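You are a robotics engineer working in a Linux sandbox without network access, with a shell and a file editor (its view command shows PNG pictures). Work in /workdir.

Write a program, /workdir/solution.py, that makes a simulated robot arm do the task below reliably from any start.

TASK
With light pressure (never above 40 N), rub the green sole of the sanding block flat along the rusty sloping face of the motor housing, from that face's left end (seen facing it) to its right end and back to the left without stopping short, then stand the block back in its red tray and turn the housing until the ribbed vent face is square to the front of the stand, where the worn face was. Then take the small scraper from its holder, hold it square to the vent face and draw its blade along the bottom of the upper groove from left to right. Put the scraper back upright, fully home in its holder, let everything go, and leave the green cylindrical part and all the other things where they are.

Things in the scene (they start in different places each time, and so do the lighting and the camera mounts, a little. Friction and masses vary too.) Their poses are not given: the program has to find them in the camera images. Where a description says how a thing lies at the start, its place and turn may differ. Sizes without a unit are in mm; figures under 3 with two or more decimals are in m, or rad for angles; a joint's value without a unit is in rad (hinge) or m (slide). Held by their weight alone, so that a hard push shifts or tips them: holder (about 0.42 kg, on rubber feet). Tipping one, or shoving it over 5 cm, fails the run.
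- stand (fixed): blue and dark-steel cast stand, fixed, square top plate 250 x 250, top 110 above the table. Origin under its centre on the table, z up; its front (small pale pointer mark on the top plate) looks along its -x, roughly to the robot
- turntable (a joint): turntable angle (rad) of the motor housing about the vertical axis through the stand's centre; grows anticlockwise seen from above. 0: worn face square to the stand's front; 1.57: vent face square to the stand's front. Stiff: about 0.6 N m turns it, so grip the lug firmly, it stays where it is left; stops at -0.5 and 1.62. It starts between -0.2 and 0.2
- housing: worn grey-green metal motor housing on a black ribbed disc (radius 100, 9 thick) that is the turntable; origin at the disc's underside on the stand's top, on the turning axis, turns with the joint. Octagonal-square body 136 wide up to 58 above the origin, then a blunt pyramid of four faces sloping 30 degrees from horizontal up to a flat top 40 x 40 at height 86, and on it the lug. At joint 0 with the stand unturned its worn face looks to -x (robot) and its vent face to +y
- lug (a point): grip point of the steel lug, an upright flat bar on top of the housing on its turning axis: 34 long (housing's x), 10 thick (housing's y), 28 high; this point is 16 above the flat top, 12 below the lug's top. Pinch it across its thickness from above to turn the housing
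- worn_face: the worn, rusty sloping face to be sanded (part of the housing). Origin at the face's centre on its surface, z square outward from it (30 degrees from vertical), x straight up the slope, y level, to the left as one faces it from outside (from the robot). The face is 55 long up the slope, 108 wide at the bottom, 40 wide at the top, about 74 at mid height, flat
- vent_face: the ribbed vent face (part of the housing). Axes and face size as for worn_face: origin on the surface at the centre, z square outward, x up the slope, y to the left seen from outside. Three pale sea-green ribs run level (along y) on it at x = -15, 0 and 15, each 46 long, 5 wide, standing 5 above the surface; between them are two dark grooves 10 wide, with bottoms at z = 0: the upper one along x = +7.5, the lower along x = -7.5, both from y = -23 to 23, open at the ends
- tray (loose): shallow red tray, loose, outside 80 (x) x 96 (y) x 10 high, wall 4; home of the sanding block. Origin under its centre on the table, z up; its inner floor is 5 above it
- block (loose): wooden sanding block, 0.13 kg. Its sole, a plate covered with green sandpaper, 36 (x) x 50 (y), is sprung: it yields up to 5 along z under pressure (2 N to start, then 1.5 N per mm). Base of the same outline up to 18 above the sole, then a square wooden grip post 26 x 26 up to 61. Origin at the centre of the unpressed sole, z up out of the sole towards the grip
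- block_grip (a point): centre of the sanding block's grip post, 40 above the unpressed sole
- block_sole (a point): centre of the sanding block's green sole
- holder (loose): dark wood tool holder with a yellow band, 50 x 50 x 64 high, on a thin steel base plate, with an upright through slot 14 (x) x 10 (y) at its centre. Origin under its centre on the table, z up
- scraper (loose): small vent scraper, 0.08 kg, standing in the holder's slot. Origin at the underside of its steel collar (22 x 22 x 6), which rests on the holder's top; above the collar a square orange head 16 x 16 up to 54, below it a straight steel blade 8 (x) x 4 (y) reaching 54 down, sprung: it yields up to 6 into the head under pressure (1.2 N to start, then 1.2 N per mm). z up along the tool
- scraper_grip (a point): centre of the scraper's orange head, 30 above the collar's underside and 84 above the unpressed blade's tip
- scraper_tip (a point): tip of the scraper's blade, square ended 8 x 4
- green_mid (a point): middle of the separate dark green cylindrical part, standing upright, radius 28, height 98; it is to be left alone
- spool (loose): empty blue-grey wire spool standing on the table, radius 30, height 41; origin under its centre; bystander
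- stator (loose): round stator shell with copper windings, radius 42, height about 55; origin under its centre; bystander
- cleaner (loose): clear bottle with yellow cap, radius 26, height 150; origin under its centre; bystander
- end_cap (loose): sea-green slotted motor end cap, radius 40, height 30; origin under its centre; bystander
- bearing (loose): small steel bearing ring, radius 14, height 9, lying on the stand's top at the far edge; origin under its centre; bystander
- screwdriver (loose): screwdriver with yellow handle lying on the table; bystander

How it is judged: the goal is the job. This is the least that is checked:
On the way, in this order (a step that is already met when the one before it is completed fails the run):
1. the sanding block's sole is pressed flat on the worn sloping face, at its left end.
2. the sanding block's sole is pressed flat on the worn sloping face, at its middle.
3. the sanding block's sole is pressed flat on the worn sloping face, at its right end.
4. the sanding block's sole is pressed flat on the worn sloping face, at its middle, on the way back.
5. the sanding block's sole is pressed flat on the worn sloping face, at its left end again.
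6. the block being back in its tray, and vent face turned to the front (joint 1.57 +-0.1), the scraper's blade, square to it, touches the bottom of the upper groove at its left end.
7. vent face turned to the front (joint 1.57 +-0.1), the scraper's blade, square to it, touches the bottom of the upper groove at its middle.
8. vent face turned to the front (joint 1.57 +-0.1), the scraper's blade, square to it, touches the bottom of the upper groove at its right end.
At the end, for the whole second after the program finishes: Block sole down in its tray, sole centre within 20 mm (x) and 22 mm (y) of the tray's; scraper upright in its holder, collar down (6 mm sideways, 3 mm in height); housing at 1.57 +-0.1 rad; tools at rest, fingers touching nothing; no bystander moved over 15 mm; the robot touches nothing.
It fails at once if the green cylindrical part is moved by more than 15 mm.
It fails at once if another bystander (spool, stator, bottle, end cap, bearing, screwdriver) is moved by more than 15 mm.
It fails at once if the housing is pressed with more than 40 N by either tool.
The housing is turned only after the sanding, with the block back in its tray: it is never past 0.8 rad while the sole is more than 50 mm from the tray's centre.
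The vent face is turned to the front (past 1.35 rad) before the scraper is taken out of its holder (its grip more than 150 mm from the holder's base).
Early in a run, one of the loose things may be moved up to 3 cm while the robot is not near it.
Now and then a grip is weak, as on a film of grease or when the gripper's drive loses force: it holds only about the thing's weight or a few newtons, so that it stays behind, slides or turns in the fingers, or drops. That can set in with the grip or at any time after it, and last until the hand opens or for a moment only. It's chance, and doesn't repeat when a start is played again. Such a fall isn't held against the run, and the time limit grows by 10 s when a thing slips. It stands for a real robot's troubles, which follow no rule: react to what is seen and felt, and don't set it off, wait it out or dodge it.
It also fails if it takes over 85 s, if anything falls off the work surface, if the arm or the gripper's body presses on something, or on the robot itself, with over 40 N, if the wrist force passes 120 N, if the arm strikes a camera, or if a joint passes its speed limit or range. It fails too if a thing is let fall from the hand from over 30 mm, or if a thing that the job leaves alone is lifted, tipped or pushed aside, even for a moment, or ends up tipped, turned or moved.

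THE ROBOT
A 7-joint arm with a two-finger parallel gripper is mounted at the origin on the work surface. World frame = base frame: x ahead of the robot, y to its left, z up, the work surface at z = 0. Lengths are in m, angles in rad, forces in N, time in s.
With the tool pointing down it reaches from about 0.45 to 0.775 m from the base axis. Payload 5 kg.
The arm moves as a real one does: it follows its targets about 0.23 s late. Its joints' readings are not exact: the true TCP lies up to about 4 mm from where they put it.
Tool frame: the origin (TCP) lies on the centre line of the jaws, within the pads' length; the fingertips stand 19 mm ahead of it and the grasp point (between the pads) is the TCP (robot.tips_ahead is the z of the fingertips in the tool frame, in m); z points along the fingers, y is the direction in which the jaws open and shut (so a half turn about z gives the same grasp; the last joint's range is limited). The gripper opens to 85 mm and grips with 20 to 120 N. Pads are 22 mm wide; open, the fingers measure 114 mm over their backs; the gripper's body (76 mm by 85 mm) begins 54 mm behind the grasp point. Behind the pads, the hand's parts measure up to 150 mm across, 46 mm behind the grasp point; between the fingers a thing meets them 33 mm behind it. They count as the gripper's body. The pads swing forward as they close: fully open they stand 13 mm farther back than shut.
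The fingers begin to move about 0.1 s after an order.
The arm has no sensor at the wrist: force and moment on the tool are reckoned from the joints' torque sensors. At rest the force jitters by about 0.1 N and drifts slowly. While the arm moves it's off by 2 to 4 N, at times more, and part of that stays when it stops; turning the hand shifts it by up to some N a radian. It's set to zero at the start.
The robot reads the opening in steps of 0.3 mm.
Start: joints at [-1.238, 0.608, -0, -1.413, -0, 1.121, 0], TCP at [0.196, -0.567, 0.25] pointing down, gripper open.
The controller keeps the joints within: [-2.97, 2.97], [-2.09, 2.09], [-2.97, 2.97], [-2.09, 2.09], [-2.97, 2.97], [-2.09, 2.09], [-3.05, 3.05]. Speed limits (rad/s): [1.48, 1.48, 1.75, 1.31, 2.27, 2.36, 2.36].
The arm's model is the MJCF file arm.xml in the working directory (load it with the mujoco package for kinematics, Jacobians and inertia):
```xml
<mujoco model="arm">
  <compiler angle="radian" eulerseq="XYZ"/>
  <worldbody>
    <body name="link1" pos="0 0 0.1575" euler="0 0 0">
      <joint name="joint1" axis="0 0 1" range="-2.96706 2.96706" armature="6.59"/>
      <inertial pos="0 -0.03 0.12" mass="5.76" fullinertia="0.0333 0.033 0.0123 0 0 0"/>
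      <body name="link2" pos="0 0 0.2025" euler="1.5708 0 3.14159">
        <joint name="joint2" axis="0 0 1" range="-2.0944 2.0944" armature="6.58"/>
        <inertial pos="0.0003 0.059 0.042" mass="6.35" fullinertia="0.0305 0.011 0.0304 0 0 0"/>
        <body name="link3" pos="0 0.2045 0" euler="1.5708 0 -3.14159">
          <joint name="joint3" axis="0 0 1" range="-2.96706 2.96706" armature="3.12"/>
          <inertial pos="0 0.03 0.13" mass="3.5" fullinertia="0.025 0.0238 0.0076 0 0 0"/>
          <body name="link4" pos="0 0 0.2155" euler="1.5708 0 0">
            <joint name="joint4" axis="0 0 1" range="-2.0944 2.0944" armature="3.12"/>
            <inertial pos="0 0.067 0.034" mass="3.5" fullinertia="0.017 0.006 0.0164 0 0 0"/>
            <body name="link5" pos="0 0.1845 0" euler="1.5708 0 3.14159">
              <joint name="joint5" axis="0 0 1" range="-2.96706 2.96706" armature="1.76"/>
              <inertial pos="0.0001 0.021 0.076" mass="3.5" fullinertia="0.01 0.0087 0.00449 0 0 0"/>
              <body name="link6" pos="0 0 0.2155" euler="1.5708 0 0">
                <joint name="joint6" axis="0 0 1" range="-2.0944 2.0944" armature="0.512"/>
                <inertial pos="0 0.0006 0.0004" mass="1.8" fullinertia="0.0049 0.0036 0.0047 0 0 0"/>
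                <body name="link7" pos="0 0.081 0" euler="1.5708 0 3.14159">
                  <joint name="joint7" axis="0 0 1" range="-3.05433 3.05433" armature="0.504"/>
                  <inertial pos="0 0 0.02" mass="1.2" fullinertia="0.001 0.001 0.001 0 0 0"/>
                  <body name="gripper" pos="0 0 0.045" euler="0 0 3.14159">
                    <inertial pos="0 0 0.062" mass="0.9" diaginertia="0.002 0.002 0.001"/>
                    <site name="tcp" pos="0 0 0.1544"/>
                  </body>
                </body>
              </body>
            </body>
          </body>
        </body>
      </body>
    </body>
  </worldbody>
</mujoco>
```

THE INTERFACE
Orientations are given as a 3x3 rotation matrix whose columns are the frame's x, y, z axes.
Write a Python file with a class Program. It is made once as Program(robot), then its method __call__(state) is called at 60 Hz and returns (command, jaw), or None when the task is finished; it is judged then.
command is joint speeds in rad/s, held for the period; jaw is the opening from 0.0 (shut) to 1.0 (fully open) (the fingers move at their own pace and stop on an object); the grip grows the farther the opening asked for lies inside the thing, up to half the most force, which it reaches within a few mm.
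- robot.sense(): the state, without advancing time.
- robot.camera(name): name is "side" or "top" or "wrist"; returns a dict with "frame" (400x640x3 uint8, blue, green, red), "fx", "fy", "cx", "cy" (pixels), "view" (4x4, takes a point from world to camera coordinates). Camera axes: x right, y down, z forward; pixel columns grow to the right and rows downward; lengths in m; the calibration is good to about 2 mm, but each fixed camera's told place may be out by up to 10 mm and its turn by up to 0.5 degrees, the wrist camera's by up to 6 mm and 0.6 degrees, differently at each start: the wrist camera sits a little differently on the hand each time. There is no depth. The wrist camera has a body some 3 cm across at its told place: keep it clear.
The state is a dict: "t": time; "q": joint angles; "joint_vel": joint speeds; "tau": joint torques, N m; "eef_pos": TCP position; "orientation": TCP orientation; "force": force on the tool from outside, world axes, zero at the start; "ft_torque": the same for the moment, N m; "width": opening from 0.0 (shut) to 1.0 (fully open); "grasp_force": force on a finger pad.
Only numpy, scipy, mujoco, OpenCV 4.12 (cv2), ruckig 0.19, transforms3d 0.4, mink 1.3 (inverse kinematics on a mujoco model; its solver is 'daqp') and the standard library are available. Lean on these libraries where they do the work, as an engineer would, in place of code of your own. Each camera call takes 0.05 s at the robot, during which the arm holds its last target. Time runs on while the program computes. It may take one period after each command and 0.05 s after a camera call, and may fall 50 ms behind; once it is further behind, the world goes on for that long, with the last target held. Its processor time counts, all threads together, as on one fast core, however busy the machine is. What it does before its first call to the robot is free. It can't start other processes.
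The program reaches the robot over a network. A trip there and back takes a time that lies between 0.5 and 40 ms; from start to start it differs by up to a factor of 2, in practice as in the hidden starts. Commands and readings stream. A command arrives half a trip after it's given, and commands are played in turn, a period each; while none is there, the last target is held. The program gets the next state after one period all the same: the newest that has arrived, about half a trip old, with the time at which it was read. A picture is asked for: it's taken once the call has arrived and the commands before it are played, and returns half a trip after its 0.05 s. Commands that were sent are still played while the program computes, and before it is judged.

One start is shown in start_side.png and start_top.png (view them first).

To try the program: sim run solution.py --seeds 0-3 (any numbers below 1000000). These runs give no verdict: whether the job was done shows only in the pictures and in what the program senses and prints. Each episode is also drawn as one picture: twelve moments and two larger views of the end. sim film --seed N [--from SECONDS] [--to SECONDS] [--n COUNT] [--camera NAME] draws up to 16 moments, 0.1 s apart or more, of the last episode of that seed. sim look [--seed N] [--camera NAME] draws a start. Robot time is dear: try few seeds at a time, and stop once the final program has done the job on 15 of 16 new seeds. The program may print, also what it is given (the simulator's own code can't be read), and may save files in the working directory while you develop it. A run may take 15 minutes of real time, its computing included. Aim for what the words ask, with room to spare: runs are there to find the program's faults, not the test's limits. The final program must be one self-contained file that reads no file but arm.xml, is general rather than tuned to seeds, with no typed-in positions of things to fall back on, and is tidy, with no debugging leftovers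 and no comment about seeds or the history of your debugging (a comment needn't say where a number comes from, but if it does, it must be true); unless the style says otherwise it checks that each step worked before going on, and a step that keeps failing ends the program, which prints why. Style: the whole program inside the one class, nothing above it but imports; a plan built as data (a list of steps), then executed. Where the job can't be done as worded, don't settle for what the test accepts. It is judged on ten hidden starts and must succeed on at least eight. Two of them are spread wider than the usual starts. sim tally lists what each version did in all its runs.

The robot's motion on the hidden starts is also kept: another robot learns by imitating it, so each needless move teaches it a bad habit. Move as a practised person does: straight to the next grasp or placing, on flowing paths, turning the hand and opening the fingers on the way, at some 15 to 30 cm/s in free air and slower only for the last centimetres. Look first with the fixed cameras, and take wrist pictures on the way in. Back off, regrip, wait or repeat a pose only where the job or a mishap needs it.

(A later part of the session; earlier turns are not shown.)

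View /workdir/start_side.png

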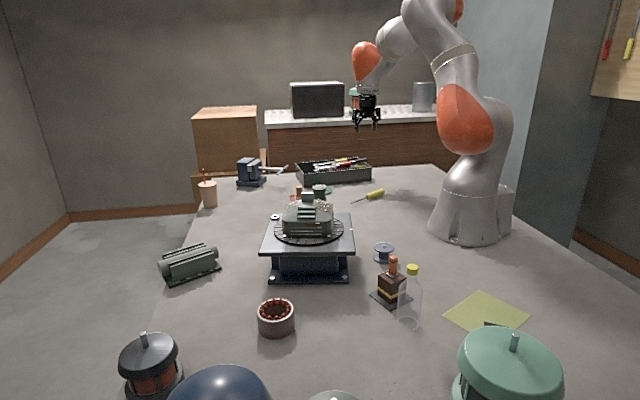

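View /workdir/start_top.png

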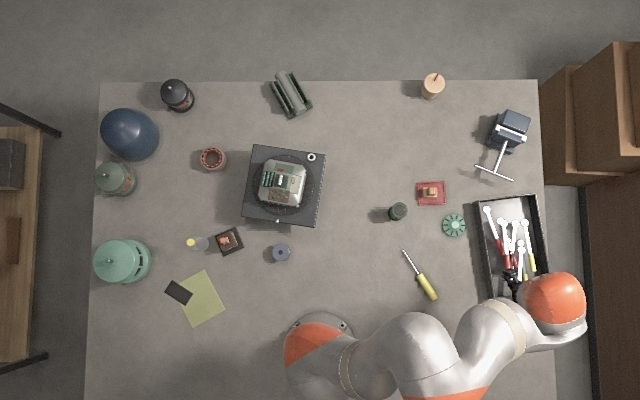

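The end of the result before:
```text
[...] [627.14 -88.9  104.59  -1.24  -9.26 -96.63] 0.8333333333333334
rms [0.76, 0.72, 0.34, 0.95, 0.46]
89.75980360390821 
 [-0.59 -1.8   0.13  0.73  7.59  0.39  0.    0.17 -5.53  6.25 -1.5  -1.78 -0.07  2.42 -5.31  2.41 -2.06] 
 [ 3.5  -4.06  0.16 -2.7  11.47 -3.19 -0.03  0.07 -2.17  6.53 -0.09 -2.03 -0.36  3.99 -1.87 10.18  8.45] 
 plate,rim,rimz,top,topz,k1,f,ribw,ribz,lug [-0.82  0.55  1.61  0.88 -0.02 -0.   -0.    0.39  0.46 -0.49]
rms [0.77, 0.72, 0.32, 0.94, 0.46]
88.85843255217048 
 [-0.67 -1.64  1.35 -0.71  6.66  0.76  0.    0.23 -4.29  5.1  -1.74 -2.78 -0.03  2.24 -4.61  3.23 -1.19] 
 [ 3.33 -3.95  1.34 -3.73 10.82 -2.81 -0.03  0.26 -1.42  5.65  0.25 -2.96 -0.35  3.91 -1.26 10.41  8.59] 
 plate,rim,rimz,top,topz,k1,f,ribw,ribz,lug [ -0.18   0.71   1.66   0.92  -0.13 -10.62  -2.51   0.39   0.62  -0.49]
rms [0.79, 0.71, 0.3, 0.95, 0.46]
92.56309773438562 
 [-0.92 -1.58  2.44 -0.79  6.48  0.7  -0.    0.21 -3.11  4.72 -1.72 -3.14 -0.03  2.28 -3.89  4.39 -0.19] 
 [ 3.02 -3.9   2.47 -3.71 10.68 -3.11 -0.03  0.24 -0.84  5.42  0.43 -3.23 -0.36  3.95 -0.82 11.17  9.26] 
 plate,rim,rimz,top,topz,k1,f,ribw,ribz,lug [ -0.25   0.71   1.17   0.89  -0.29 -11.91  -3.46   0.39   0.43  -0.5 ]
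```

```bash
cd /workdir; cat > dev/ba2.py <<'E'
src=open('dev/ba.py').read().split('for free in')[0].replace("print(vec(Ts),q);","").replace("print(vec(T),q);","")
src=src.replace("for e,kind,q,uv,n,pts in obs:","for io,(e,kind,q,uv,n,pts) in enumerate(obs):").replace("C=fk(q+y[6:13])@","d=x[44+6*(io//2):][:6]/1000; C=fk(q+y[6:13])@F(d[:3],d[3:])@").replace("g=x[34:]","g=x[34:44]").replace("g/free]","g/free,x[44:]/PV]")
exec(src)
for PV,free in ((30,[3,3,3,3,3,1e-3,1e-3,1,1,1]),(30,[3,3,3,3,3,100,10,1,1,1]),(1,[1,1,1,3,1,100,10,1,.3,1])):
    r=least_squares(resid,np.zeros(44+48),args=(np.array(free),),loss='soft_l1',f_scale=1); x=r.x; resid(x,np.array(free),True)
    print(r.cost,'\n',x[:17],'\n',x[17:34],'\n plate,rim,rimz,top,topz,k1,f,ribw,ribz,lug',x[34:44]); 
print(x[44:].reshape(-1,6))
rr=resid(x,np.array(free))/.3*.5; i=0; im=np.full((800,1280,3),255,np.uint8)
for e,kind,q,uv,n,pts in obs:
    for a,b in zip(uv,n):
        cv2.line(im,tuple((a*2).astype(int).tolist()),tuple((a*2+b*rr[i]*20).astype(int).tolist()),(0,0,255) if kind=='s' else (255,0,0),1,cv2.LINE_AA); cv2.circle(im,tuple((a*2).astype(int).tolist()),1,(0,0,0)); i+=1
cv2.imwrite('pics/a.png',im)
E
OMP_NUM_THREADS=1 python dev/ba2.py
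```

View /workdir/pics/a.png

```text
Traceback (most recent call last):
  File "/workdir/dev/ba2.py", line 3, in <module>
    exec(src)
    ~~~~^^^^^
  File "<string>", line 17
    uv,n,res,w,pts=s.dbg; k=(abs(res)<1.5)&(w>0); obs.append((e,'s',p['st']['q'],(uv+n*res[:,None])[k],n[k],pts[k]))
IndentationError: unexpected indent
```

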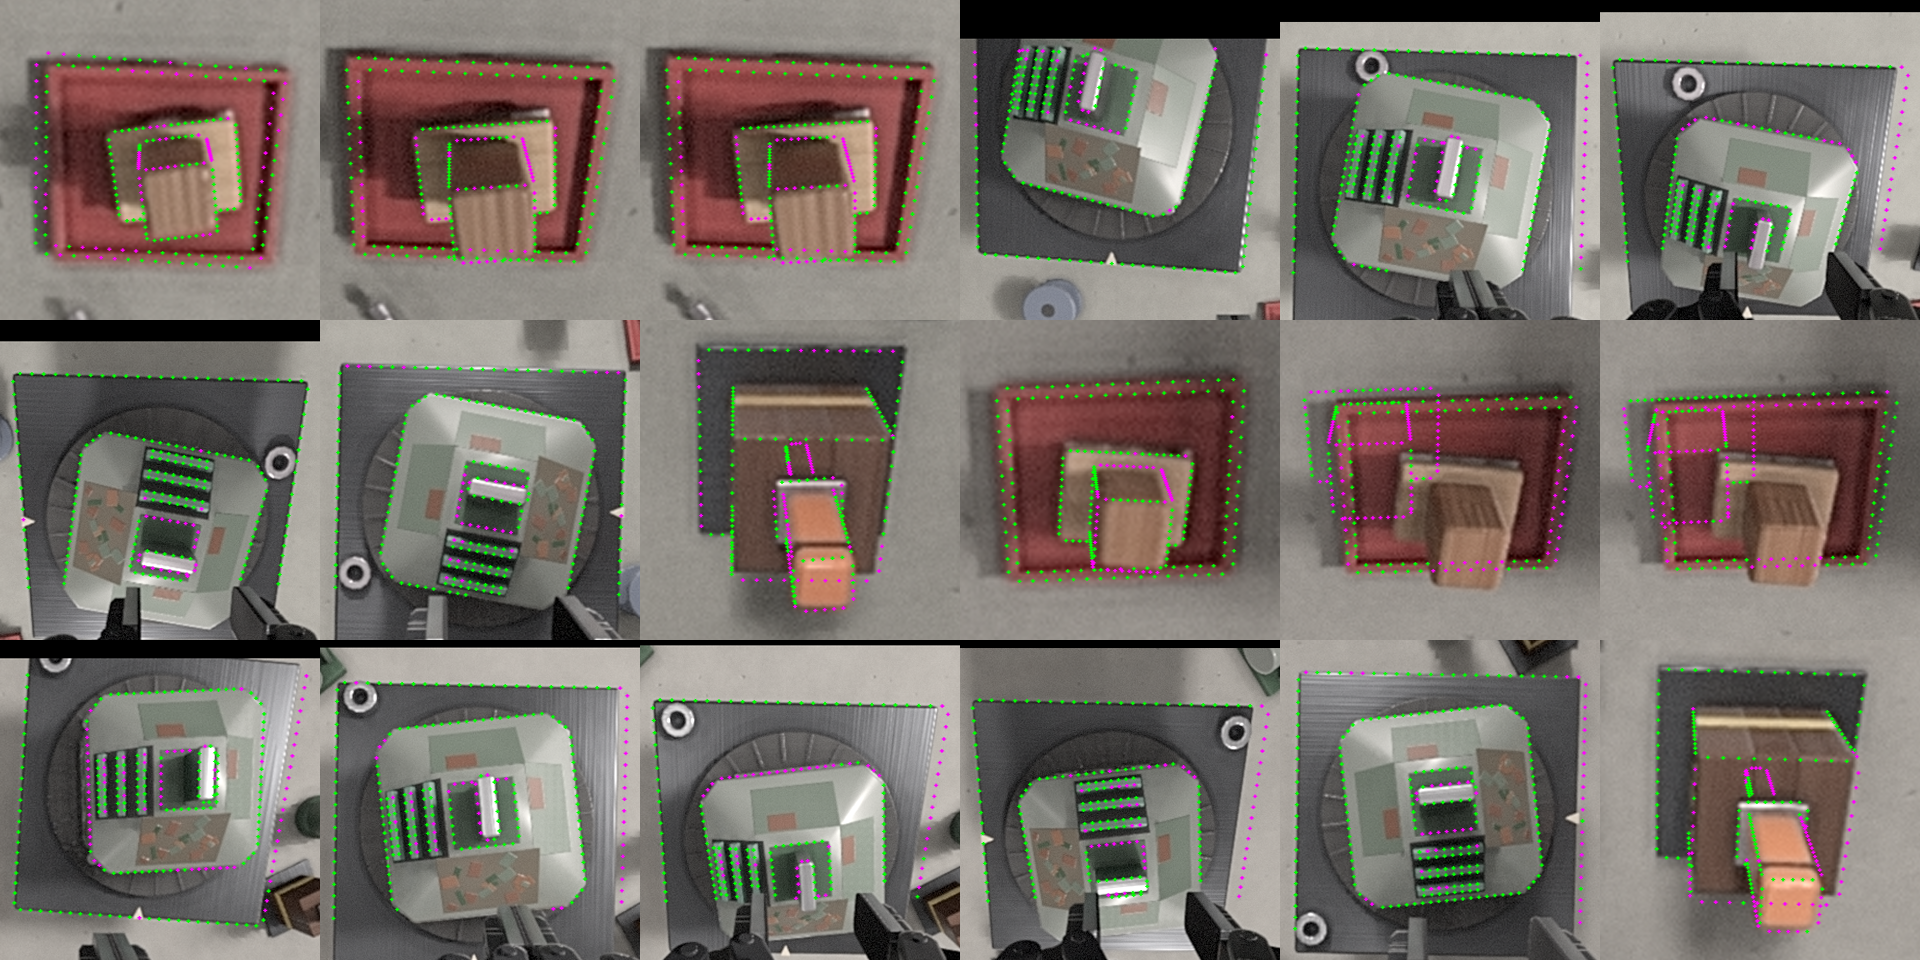

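```bash
cd /workdir; sed -i 's/print(vec(Ts),q);"/print(vec(Ts),q); "/; s/print(vec(T),q);"/print(vec(T),q); "/' dev/ba2.py; OMP_NUM_THREADS=1 python dev/ba2.py
```

View /workdir/pics/a.png

```text
rms [0.49, 0.74, 0.37, 0.84, 0.45]
86.12323727600456 
 [-0.03 -0.05 -0.15  0.26  1.49  0.34 -0.01 -0.11 -0.07  0.1  -0.14 -0.09 -0.01 -0.43 -2.33  4.81  0.56] 
 [ 0.18 -0.13 -0.19 -0.09  1.52  0.37 -0.01 -0.1  -0.07  0.09 -0.1  -0.07 -0.01 -1.12 -1.49  6.02  3.99] 
 plate,rim,rimz,top,topz,k1,f,ribw,ribz,lug [-0.94  0.56  1.75  0.92 -0.21 -0.   -0.    0.38  0.59 -0.46]
rms [0.49, 0.74, 0.37, 0.83, 0.45]
86.03978722679116 
 [-0.05 -0.05 -0.06  0.24  1.42  0.33 -0.01 -0.09 -0.07  0.09 -0.14 -0.09 -0.01 -0.35 -2.18  4.82  0.58] 
 [ 0.16 -0.13 -0.09 -0.1   1.45  0.36 -0.01 -0.09 -0.06  0.08 -0.09 -0.07 -0.01 -1.01 -1.34  6.04  4.04] 
 plate,rim,rimz,top,topz,k1,f,ribw,ribz,lug [-0.69  0.57  1.83  0.91 -0.2  -2.92 -1.95  0.38  0.57 -0.47]
rms [0.57, 0.73, 0.36, 0.82, 0.46]
101.58349743757466 
 [-1.5  -1.61  1.96  1.17  7.86  2.83 -0.01 -0.9  -1.19  1.64 -4.16 -1.76  0.1   0.22 -3.37  4.82  0.31] 
 [ 2.59 -3.81  2.5  -2.75 11.62 -4.91 -0.04 -1.19 -0.28  2.29 -0.89 -2.38 -0.63  2.22 -0.81 14.18 12.56] 
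 plate,rim,rimz,top,topz,k1,f,ribw,ribz,lug [-0.9   0.39  1.65  0.82 -0.16 -2.47 -3.23  0.38  0.17 -0.5 ]
[[ 0.58  0.45 -0.59 -0.03  0.21 -0.08]
 [-0.27 -0.17 -0.38 -0.09 -0.16  0.09]
 [ 0.06 -0.22  0.23 -0.11 -0.27  0.08]
 [-0.42 -0.12  1.13  0.07  0.26 -0.07]
 [ 0.6   0.11 -1.43 -0.93  0.22 -0.06]
 [-0.27 -0.09  0.51  0.59  0.06 -0.1 ]
 [ 0.01 -0.11  0.03 -0.   -0.27 -0.1 ]
 [-0.13 -0.09  0.52  0.03 -0.11  0.11]]
```

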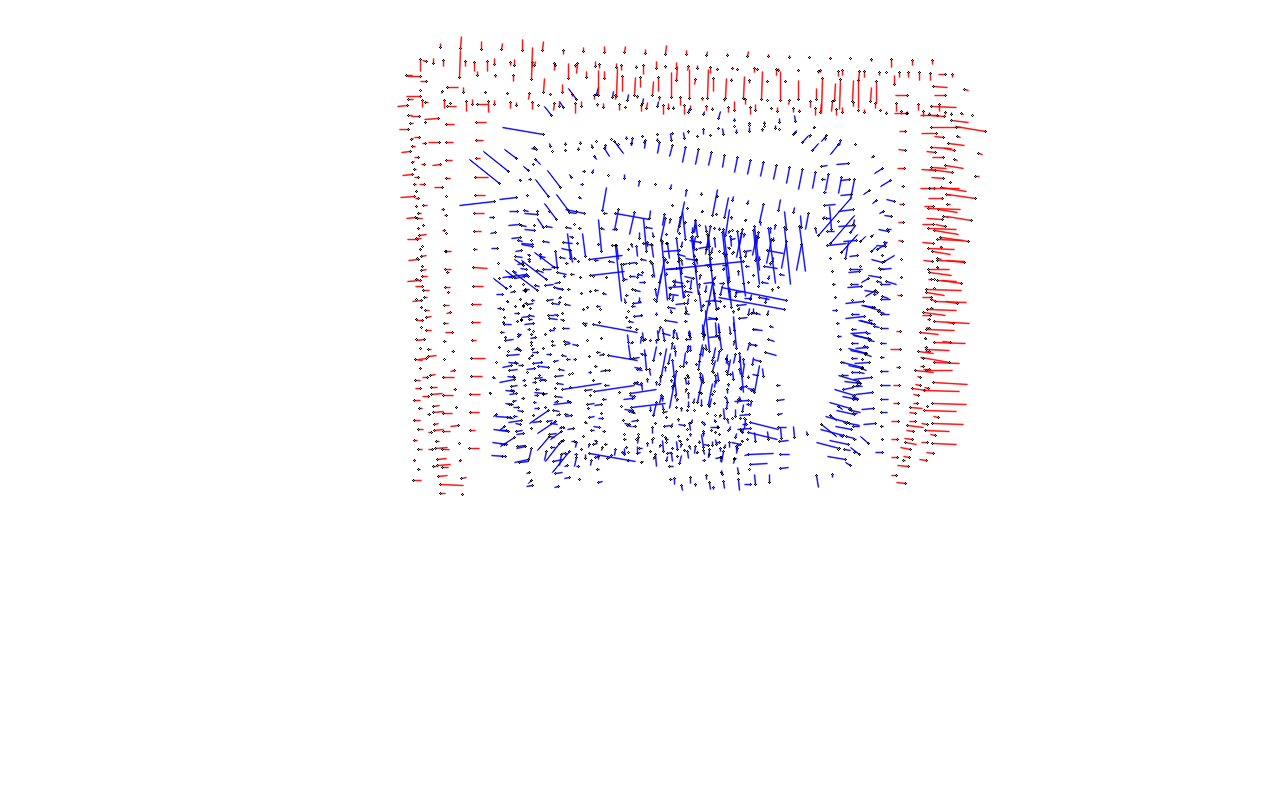

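```bash
cd /workdir; python - <<'E'
s=open('dev/vis.py').read()
s=s.replace("""            im=cv2.GaussianBlur(pic['frame'].astype(np.float32),(0,0),0.8)
""","""            pic['light']=cv2.GaussianBlur(cv2.LUT(pic['frame'],((np.arange(256)/255)**2.2).astype(np.float32)),(0,0),0.7)
            im=cv2.GaussianBlur(pic['frame'].astype(np.float32),(0,0),0.8)
""")
s=s.replace("cv2.remap(s.soft(pic),grid","cv2.remap(pic['light'],grid").replace("        for reach in reaches:","        s.soft(pic)\n        for reach in reaches:")
s=s.replace("""            g=np.sqrt(((prof[:,2:]-prof[:,:-2])**2).mean(2))
""","""            d=prof[:,2:]-prof[:,:-2]; d=2*d-d.mean(2,keepdims=True)
            g=np.sqrt((d**2).mean(2))*116/(prof.mean((1,2))[:,None]+0.02)**0.55
""")
open('dev/vis.py','w').write(s)
s=open('dev/ba.py').read()
s=s.replace("        if p['tag']!='house': continue","        p.pop('soft',0)\n        if p['tag']!='house': continue").replace("        print(vec(T),q); uv","        p['housing']=T; KEEP.append(p)\n        print(vec(T),q); uv").replace("obs=[]","obs=[];KEEP=[]")
open('dev/ba.py','w').write(s)
E
cat >> dev/ba2.py <<'E'
def face(p,T):
    K=np.array([[p['fx'],0,p['cx']],[0,p['fy'],p['cy']],[0,0,1]]); r=.0002
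    A=np.array([[0,-r,.04],[-r,0,.06],[0,0,0],[0,0,1]])
    im=cv2.warpPerspective(p['frame'],K@(p['view']@p['housing']@T)[:3]@A,(600,400),flags=cv2.WARP_INVERSE_MAP|cv2.INTER_CUBIC)
    for k in range(0,600,50): cv2.line(im,(k,0),(k,400),(255,255,0),1) if 0 else None
    for a in range(0,600,50):
        for b in range(0,400,50): cv2.circle(im,(a,b),1,(0,0,255),-1)
    return im
cv2.imwrite('pics/a.png',np.vstack([np.hstack([face(KEEP[i],T) for T in (s.worn,s.vent,F((0,0,.086)))]) for i in (0,3,4,6)]))
E
OMP_NUM_THREADS=1 python dev/ba2.py
```

View /workdir/pics/a.png

```text
rms [0.48, 0.75, 0.37, 1.04, 0.38]
87.4295473340751 
 [-0.05 -0.05 -0.08  0.4   1.42  0.32 -0.01 -0.1  -0.07  0.1  -0.13 -0.09 -0.01 -0.34 -2.18  4.73 -0.2 ] 
 [ 0.16 -0.12 -0.1   0.1   1.35  0.35 -0.01 -0.1  -0.06  0.09 -0.08 -0.07 -0.   -1.07 -1.23  5.82  3.37] 
 plate,rim,rimz,top,topz,k1,f,ribw,ribz,lug [-1.16  0.15  1.53  0.89 -0.21 -0.    0.    0.22  0.15 -0.6 ]
rms [0.48, 0.75, 0.37, 1.04, 0.38]
87.39967958568266 
 [-0.05 -0.05 -0.07  0.35  1.39  0.31 -0.01 -0.1  -0.07  0.09 -0.13 -0.09 -0.01 -0.35 -2.16  4.75 -0.19] 
 [ 0.16 -0.12 -0.09  0.07  1.32  0.35 -0.01 -0.09 -0.06  0.09 -0.08 -0.07 -0.   -1.06 -1.2   5.86  3.39] 
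 plate,rim,rimz,top,topz,k1,f,ribw,ribz,lug [-1.09  0.16  1.55  0.89 -0.21 -2.4  -0.2   0.22  0.15 -0.6 ]
rms [0.54, 0.74, 0.37, 1.02, 0.39]
99.29207160078764 
 [-1.61 -1.45  1.93  1.61  7.3   3.56 -0.   -0.87 -1.26  1.5  -4.48 -1.61  0.16  0.05 -3.52  4.01 -1.28] 
 [ 2.37 -3.39  2.54 -1.61  9.63 -1.25 -0.03 -1.24 -0.17  2.11 -0.56 -2.04 -0.32  1.9  -0.6   9.78  7.58] 
 plate,rim,rimz,top,topz,k1,f,ribw,ribz,lug [-0.83  0.19  1.43  0.86 -0.14 -4.41 -2.84  0.23  0.05 -0.62]
[[ 0.64  0.45 -0.49  0.    0.13 -0.04]
 [-0.34 -0.2  -0.48 -0.16 -0.1   0.1 ]
 [ 0.06 -0.2   0.21 -0.1  -0.23  0.09]
 [-0.4  -0.11  1.25  0.09  0.26 -0.11]
 [ 0.52 -0.01 -0.74 -0.21  0.3  -0.07]
 [-0.24  0.02  0.39  0.32  0.02 -0.08]
 [ 0.01 -0.11 -0.05 -0.12 -0.34 -0.06]
 [-0.1  -0.05  0.45 -0.13 -0.05  0.13]]
```

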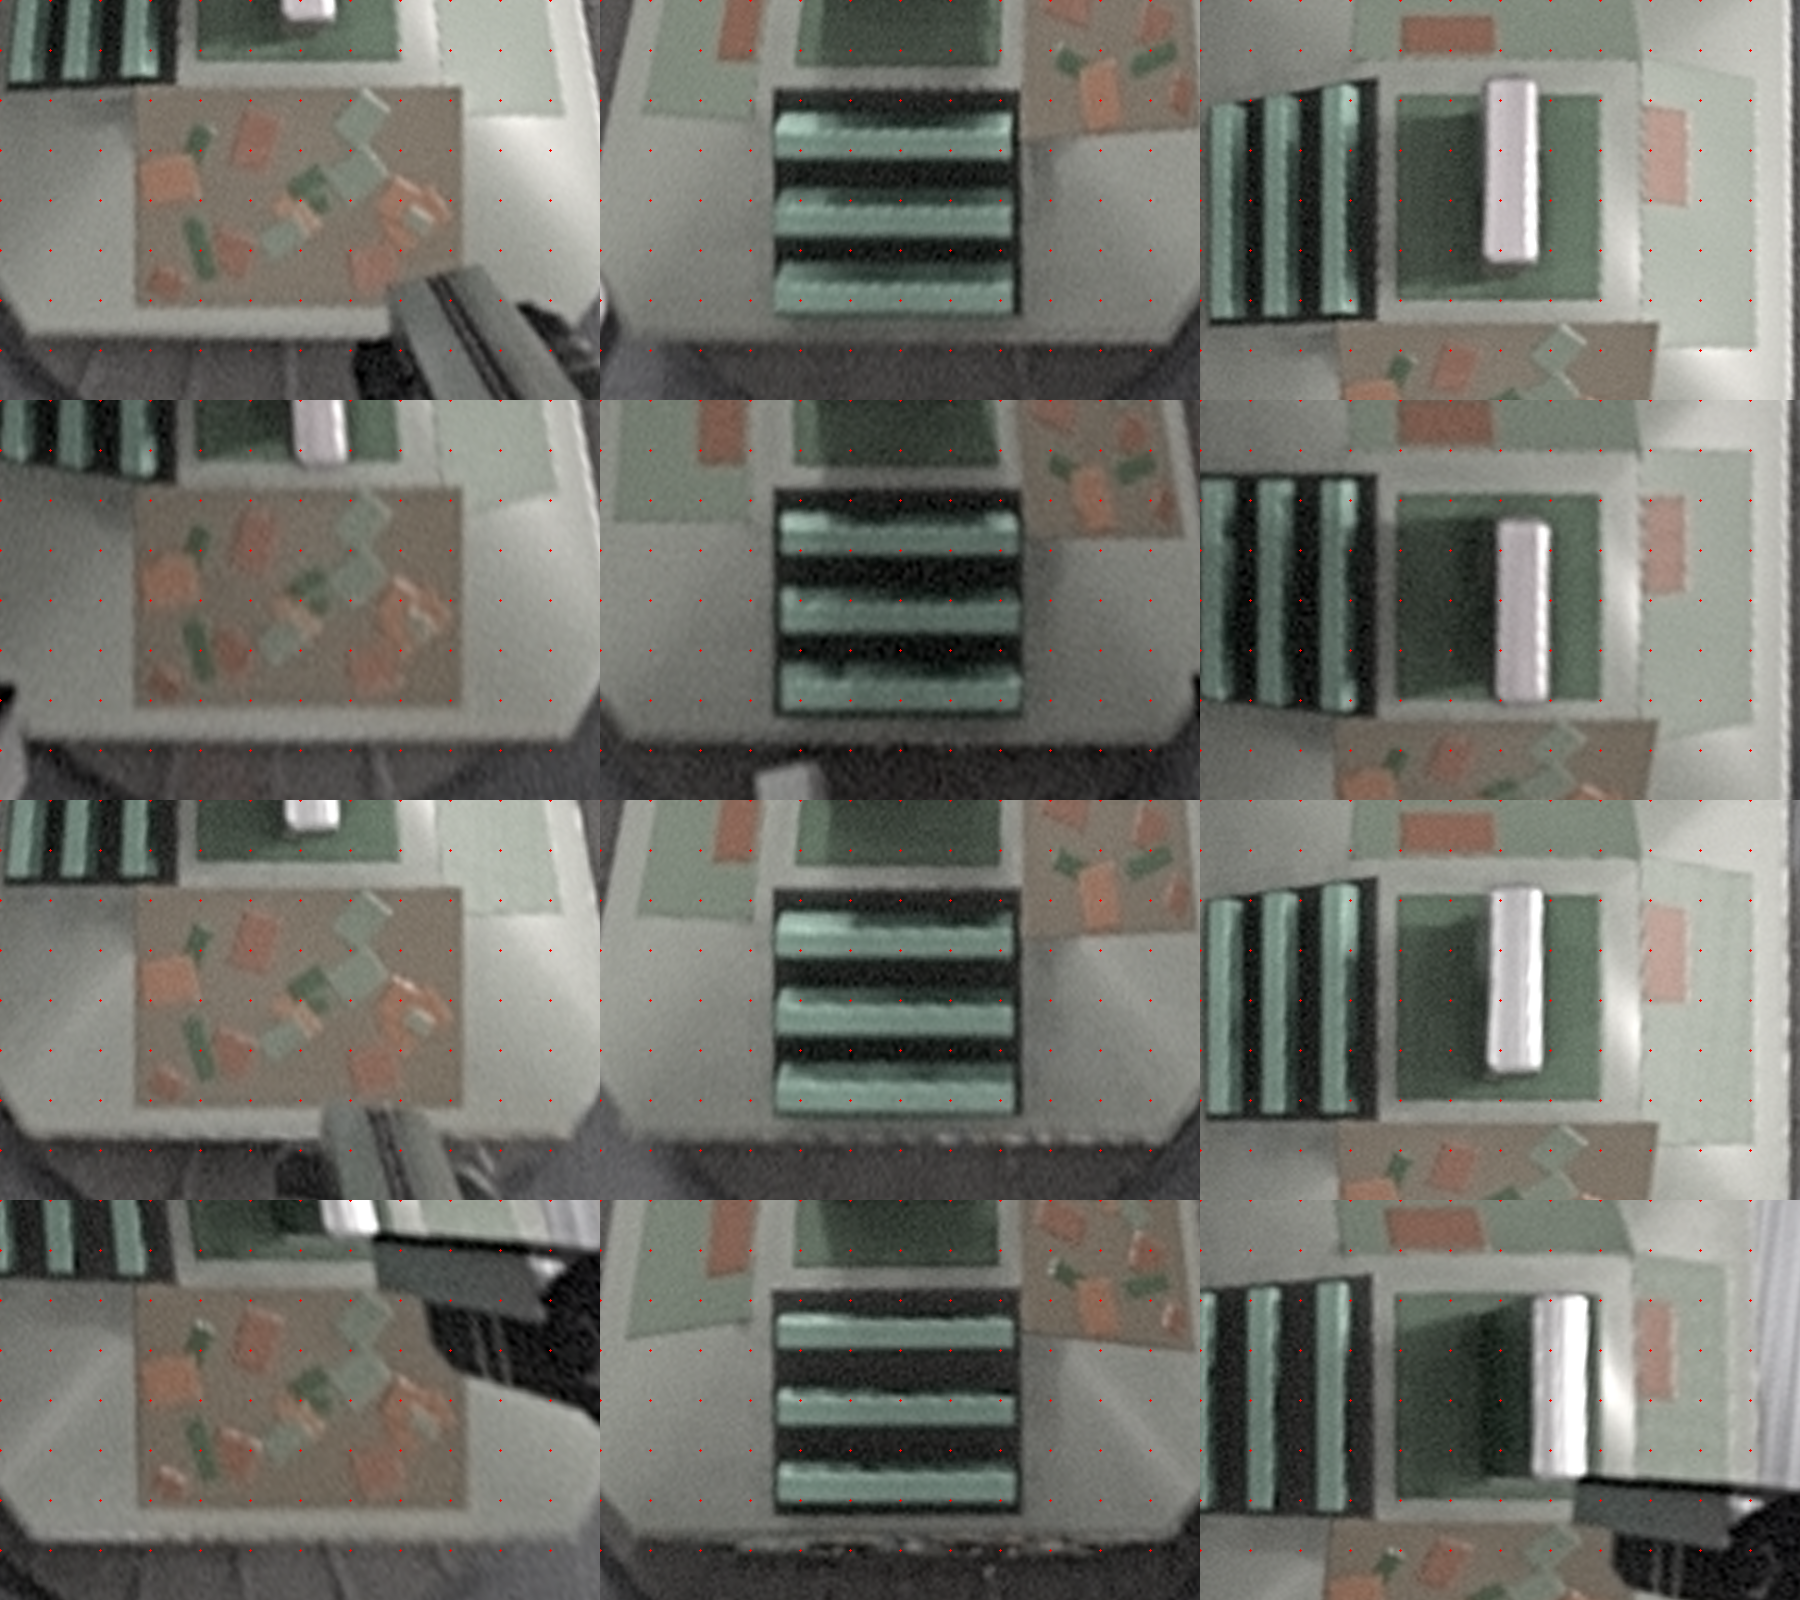

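```bash
cd /workdir; python - <<'E'
s=open('dev/vis.py').read()
s=s.replace("ring(rim)+ring(rect(20,20,86))+ring(lug[4:])+","ring(rim)+ring(rect(20.8,20.8,86))+ring(s.apply(s.worn,rect(22,33,0.2)))+ring(s.apply(s.vent,rect(22.5,24.7,0.2)))+ring(rect(16.4,4.5,114))+")
s=s.replace("ring(rect(125,125,0))","ring(rect(124.3,124.3,0))")
a=s.index("        t=s.TIP"); b=s.index("        s.shapes=sh")
s=s[:a]+"        sh['pads']=s.pads(*s.PAD)\n"+s[b:]
s=s.replace("    TIP=6.0","""    PAD=[43,6,11,-9.3,50,11]
    def pads(s,y,t,x,far,o,xo):
        L=lambda *p:(np.array(p[:3])/1000,np.array(p[3:])/1000)
        return s.shape([L(x,y-.5,t,x,o+.5,t),L(x,-y+.5,t,x,-o-.5,t)]*2+[L(-8,y,t,9,y,t),L(-8,-y,t,9,-y,t),
              L(far,y,t-3,far,y,t-24),L(xo,o,t,xo,o,t-12),L(xo,-o,t,xo,-o,t-12)],[],0.0015)
""")
open('dev/vis.py','w').write(s)
E
cat > dev/pad.py <<'E'
import sys; sys.path.insert(0,'dev')
from t3 import *
from scipy.optimize import least_squares
D=[pickle.load(open(f'data/p{k:02d}.pkl','rb')) for k in range(24)]
pad=np.array(s.PAD,float)
for it in range(3):
    s.shapes['pads']=s.pads(*pad); O=[];V=[]
    for d in D:
        C,v,q,top=calib(d['wrist'],d['st']); uv,n,res,w,pts=s.dbg; O.append((d,uv+n*res[:,None],n,w)); V.append(np.r_[v,q,top])
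    V=np.array(V); print(V.mean(0),V.std(0))
    base=s.pads(*pad)['points']; B=[(s.pads(*(pad+1e-4*e))['points']-base)/1e-4 for e in np.eye(6)]
    def f(x):
        P=base+np.tensordot(x[:6],B,1); r=[]
        for i,(d,uv,n,w) in enumerate(O):
            m=x[6+4*i:][:4]/1000; r.append(((s.project(d['wrist'],s.apply(hand(d['st'])@F(m[:3],(0,0,m[3])),P))-uv)*n).sum(1)*w)
        return np.r_[np.concatenate(r),x[6:]/3,x[:6]/3]
    x=least_squares(f,np.r_[np.zeros(6),V[:,[0,1,2,5]].ravel()],loss='soft_l1',f_scale=.5).x; pad+=x[:6]; print('pad',pad)
print(V)
s.shapes['pads']=s.pads(*pad)
for e in (0,1):
    P=pickle.load(open(f'data/e{e:02d}.pkl','rb'))[1]; M=np.linalg.inv(P[1]['view']@hand(P[1]['st']))
    print([calib(P[i],P[i]['st'])[1] for i in (1,3)])
E
OMP_NUM_THREADS=1 python dev/pad.py; sed -i 's/lug=abs(P\[:,2\]-.114)<1e-5; rib=~(rim|top|lug)/lug=abs(P[:,2]-.114)<1e-5; rib=abs(s.apply(np.linalg.inv(s.vent),P)[:,2]-.005)<1e-5/' dev/ba.py;  OMP_NUM_THREADS=1 python dev/ba2.py
```

```text
[-2.1   0.01 -1.31  0.   -0.    0.29  0.85  0.69] [2.34 2.1  2.59 0.   0.   2.97 0.04 0.05]
pad [42.25  2.47  9.81 -9.98 48.88 11.28]
[-0.06 -0.29  0.2  -0.   -0.    0.25  0.97  0.7 ] [2.32 2.11 2.53 0.   0.   3.37 0.03 0.05]
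pad [42.04  1.8   9.9  -9.77 48.54 11.46]
[ 0.15 -0.41  0.24 -0.   -0.    0.4   0.97  0.7 ] [2.31 2.1  2.52 0.   0.   3.37 0.02 0.05]
pad [41.89  1.34 10.09 -9.51 48.37 11.64]
[[-2.25  1.63  0.35  0.   -0.   -4.76  0.99  0.7 ]
 [-1.2  -4.15  0.47  0.   -0.   -3.64  0.99  0.73]
 [ 1.19 -0.03 -0.57  0.   -0.   -2.95  0.99  0.74]
 [-3.47  0.66  1.94 -0.    0.    4.21  0.99  0.73]
 [ 0.85  1.62 -2.78  0.   -0.   -3.79  0.99  0.72]
 [ 2.13 -0.17  6.34  0.   -0.   -4.7   0.97  0.68]
 [ 4.95  1.21  4.2  -0.    0.    3.98  0.99  0.65]
 [ 0.88 -1.89  0.15  0.   -0.   -4.23  0.97  0.74]
 [-0.63 -2.24  0.06 -0.    0.    4.46  0.99  0.64]
 [-3.71  1.46  3.29 -0.    0.    3.42  0.97  0.65]
 [-2.34 -3.88  4.4   0.   -0.   -2.45  0.97  0.69]
 [ 0.99  2.22 -0.16 -0.    0.    1.39  0.94  0.6 ]
 [-1.56  1.17  0.59  0.   -0.   -0.81  0.96  0.64]
 [ 2.88 -0.61 -2.06  0.   -0.    0.69  0.97  0.77]
 [ 0.92  2.7  -1.54 -0.    0.    2.41  0.88  0.58]
 [ 1.96 -5.53 -2.09  0.   -0.   -0.47  0.97  0.73]
 [ 4.28 -1.15 -2.42 -0.    0.    5.7   0.99  0.72]
 [-2.47  0.69 -2.64 -0.    0.    3.53  0.97  0.68]
 [-2.07 -1.15 -1.91 -0.   -0.    2.99  0.97  0.72]
 [-0.86 -3.32  1.61 -0.    0.    4.05  0.99  0.67]
 [ 2.98 -0.   -0.27 -0.    0.    1.86  0.97  0.77]
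 [ 1.41  0.04 -0.8   0.   -0.   -1.71  0.97  0.72]
 [-0.96  0.55  3.19  0.   -0.   -3.03  0.97  0.72]
 [-0.34  0.39 -3.52 -0.    0.    3.45  0.99  0.74]]
[array([ 1.22, -0.11, -0.56,  0.  , -0.  , -2.63]), array([ 1.2 , -0.14, -0.47,  0.  ,  0.  , -2.45])]
[array([-2.22,  1.54,  0.35,  0.  , -0.  , -4.65]), array([-2.11,  1.54,  0.26,  0.  , -0.  , -4.87])]
rms [0.55, 0.64, 0.31, 0.54, 0.38]
94.61954294197199 
 [-0.05 -0.04 -0.08  0.44  1.36  0.34 -0.01 -0.11 -0.07  0.11 -0.13 -0.1  -0.   -0.31 -2.22  4.45  1.31] 
 [ 0.17 -0.12 -0.11  0.    1.3   0.35 -0.01 -0.09 -0.06  0.08 -0.08 -0.07 -0.   -1.18 -1.22  5.74  2.68] 
 plate,rim,rimz,top,topz,k1,f,ribw,ribz,lug [-0.4  -0.06  2.25  0.14 -0.66  0.    0.    0.22  0.24 -0.28]
rms [0.55, 0.64, 0.31, 0.53, 0.38]
94.61613321695891 
 [-0.04 -0.04 -0.1   0.44  1.37  0.34 -0.01 -0.11 -0.07  0.11 -0.13 -0.1  -0.   -0.32 -2.25  4.45  1.31] 
 [ 0.17 -0.12 -0.13  0.    1.31  0.35 -0.01 -0.09 -0.06  0.08 -0.08 -0.07 -0.   -1.2  -1.25  5.73  2.67] 
 plate,rim,rimz,top,topz,k1,f,ribw,ribz,lug [-0.45 -0.06  2.24  0.14 -0.66  0.26  0.41  0.22  0.24 -0.27]
rms [0.58, 0.63, 0.31, 0.54, 0.39]
108.64144607867065 
 [-1.83 -1.27  2.79  2.22  6.78  4.09 -0.   -0.97 -1.17  1.73 -4.63 -2.36  0.2   0.52 -3.64  3.39 -0.  ] 
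 [ 2.24 -3.29  3.17 -1.57  9.24 -0.57 -0.02 -1.19 -0.19  2.16 -0.52 -2.53 -0.25  2.06 -0.62  8.88  6.22] 
 plate,rim,rimz,top,topz,k1,f,ribw,ribz,lug [ 0.02 -0.06  2.28  0.08 -0.39 -3.55 -3.84  0.23  0.11 -0.31]
[[ 0.47  0.37 -0.49 -0.06  0.24 -0.09]
 [-0.08 -0.18 -0.4  -0.15 -0.31  0.21]
 [-0.04 -0.24  0.2  -0.14 -0.14  0.06]
 [-0.45 -0.01  1.17  0.2   0.27 -0.14]
 [ 0.35 -0.05 -0.8  -0.28  0.47 -0.02]
 [ 0.04 -0.06  0.25  0.26 -0.2  -0.14]
 [-0.12 -0.13  0.09 -0.12 -0.24 -0.04]
 [-0.13  0.07  0.5  -0.02 -0.06  0.13]]
```

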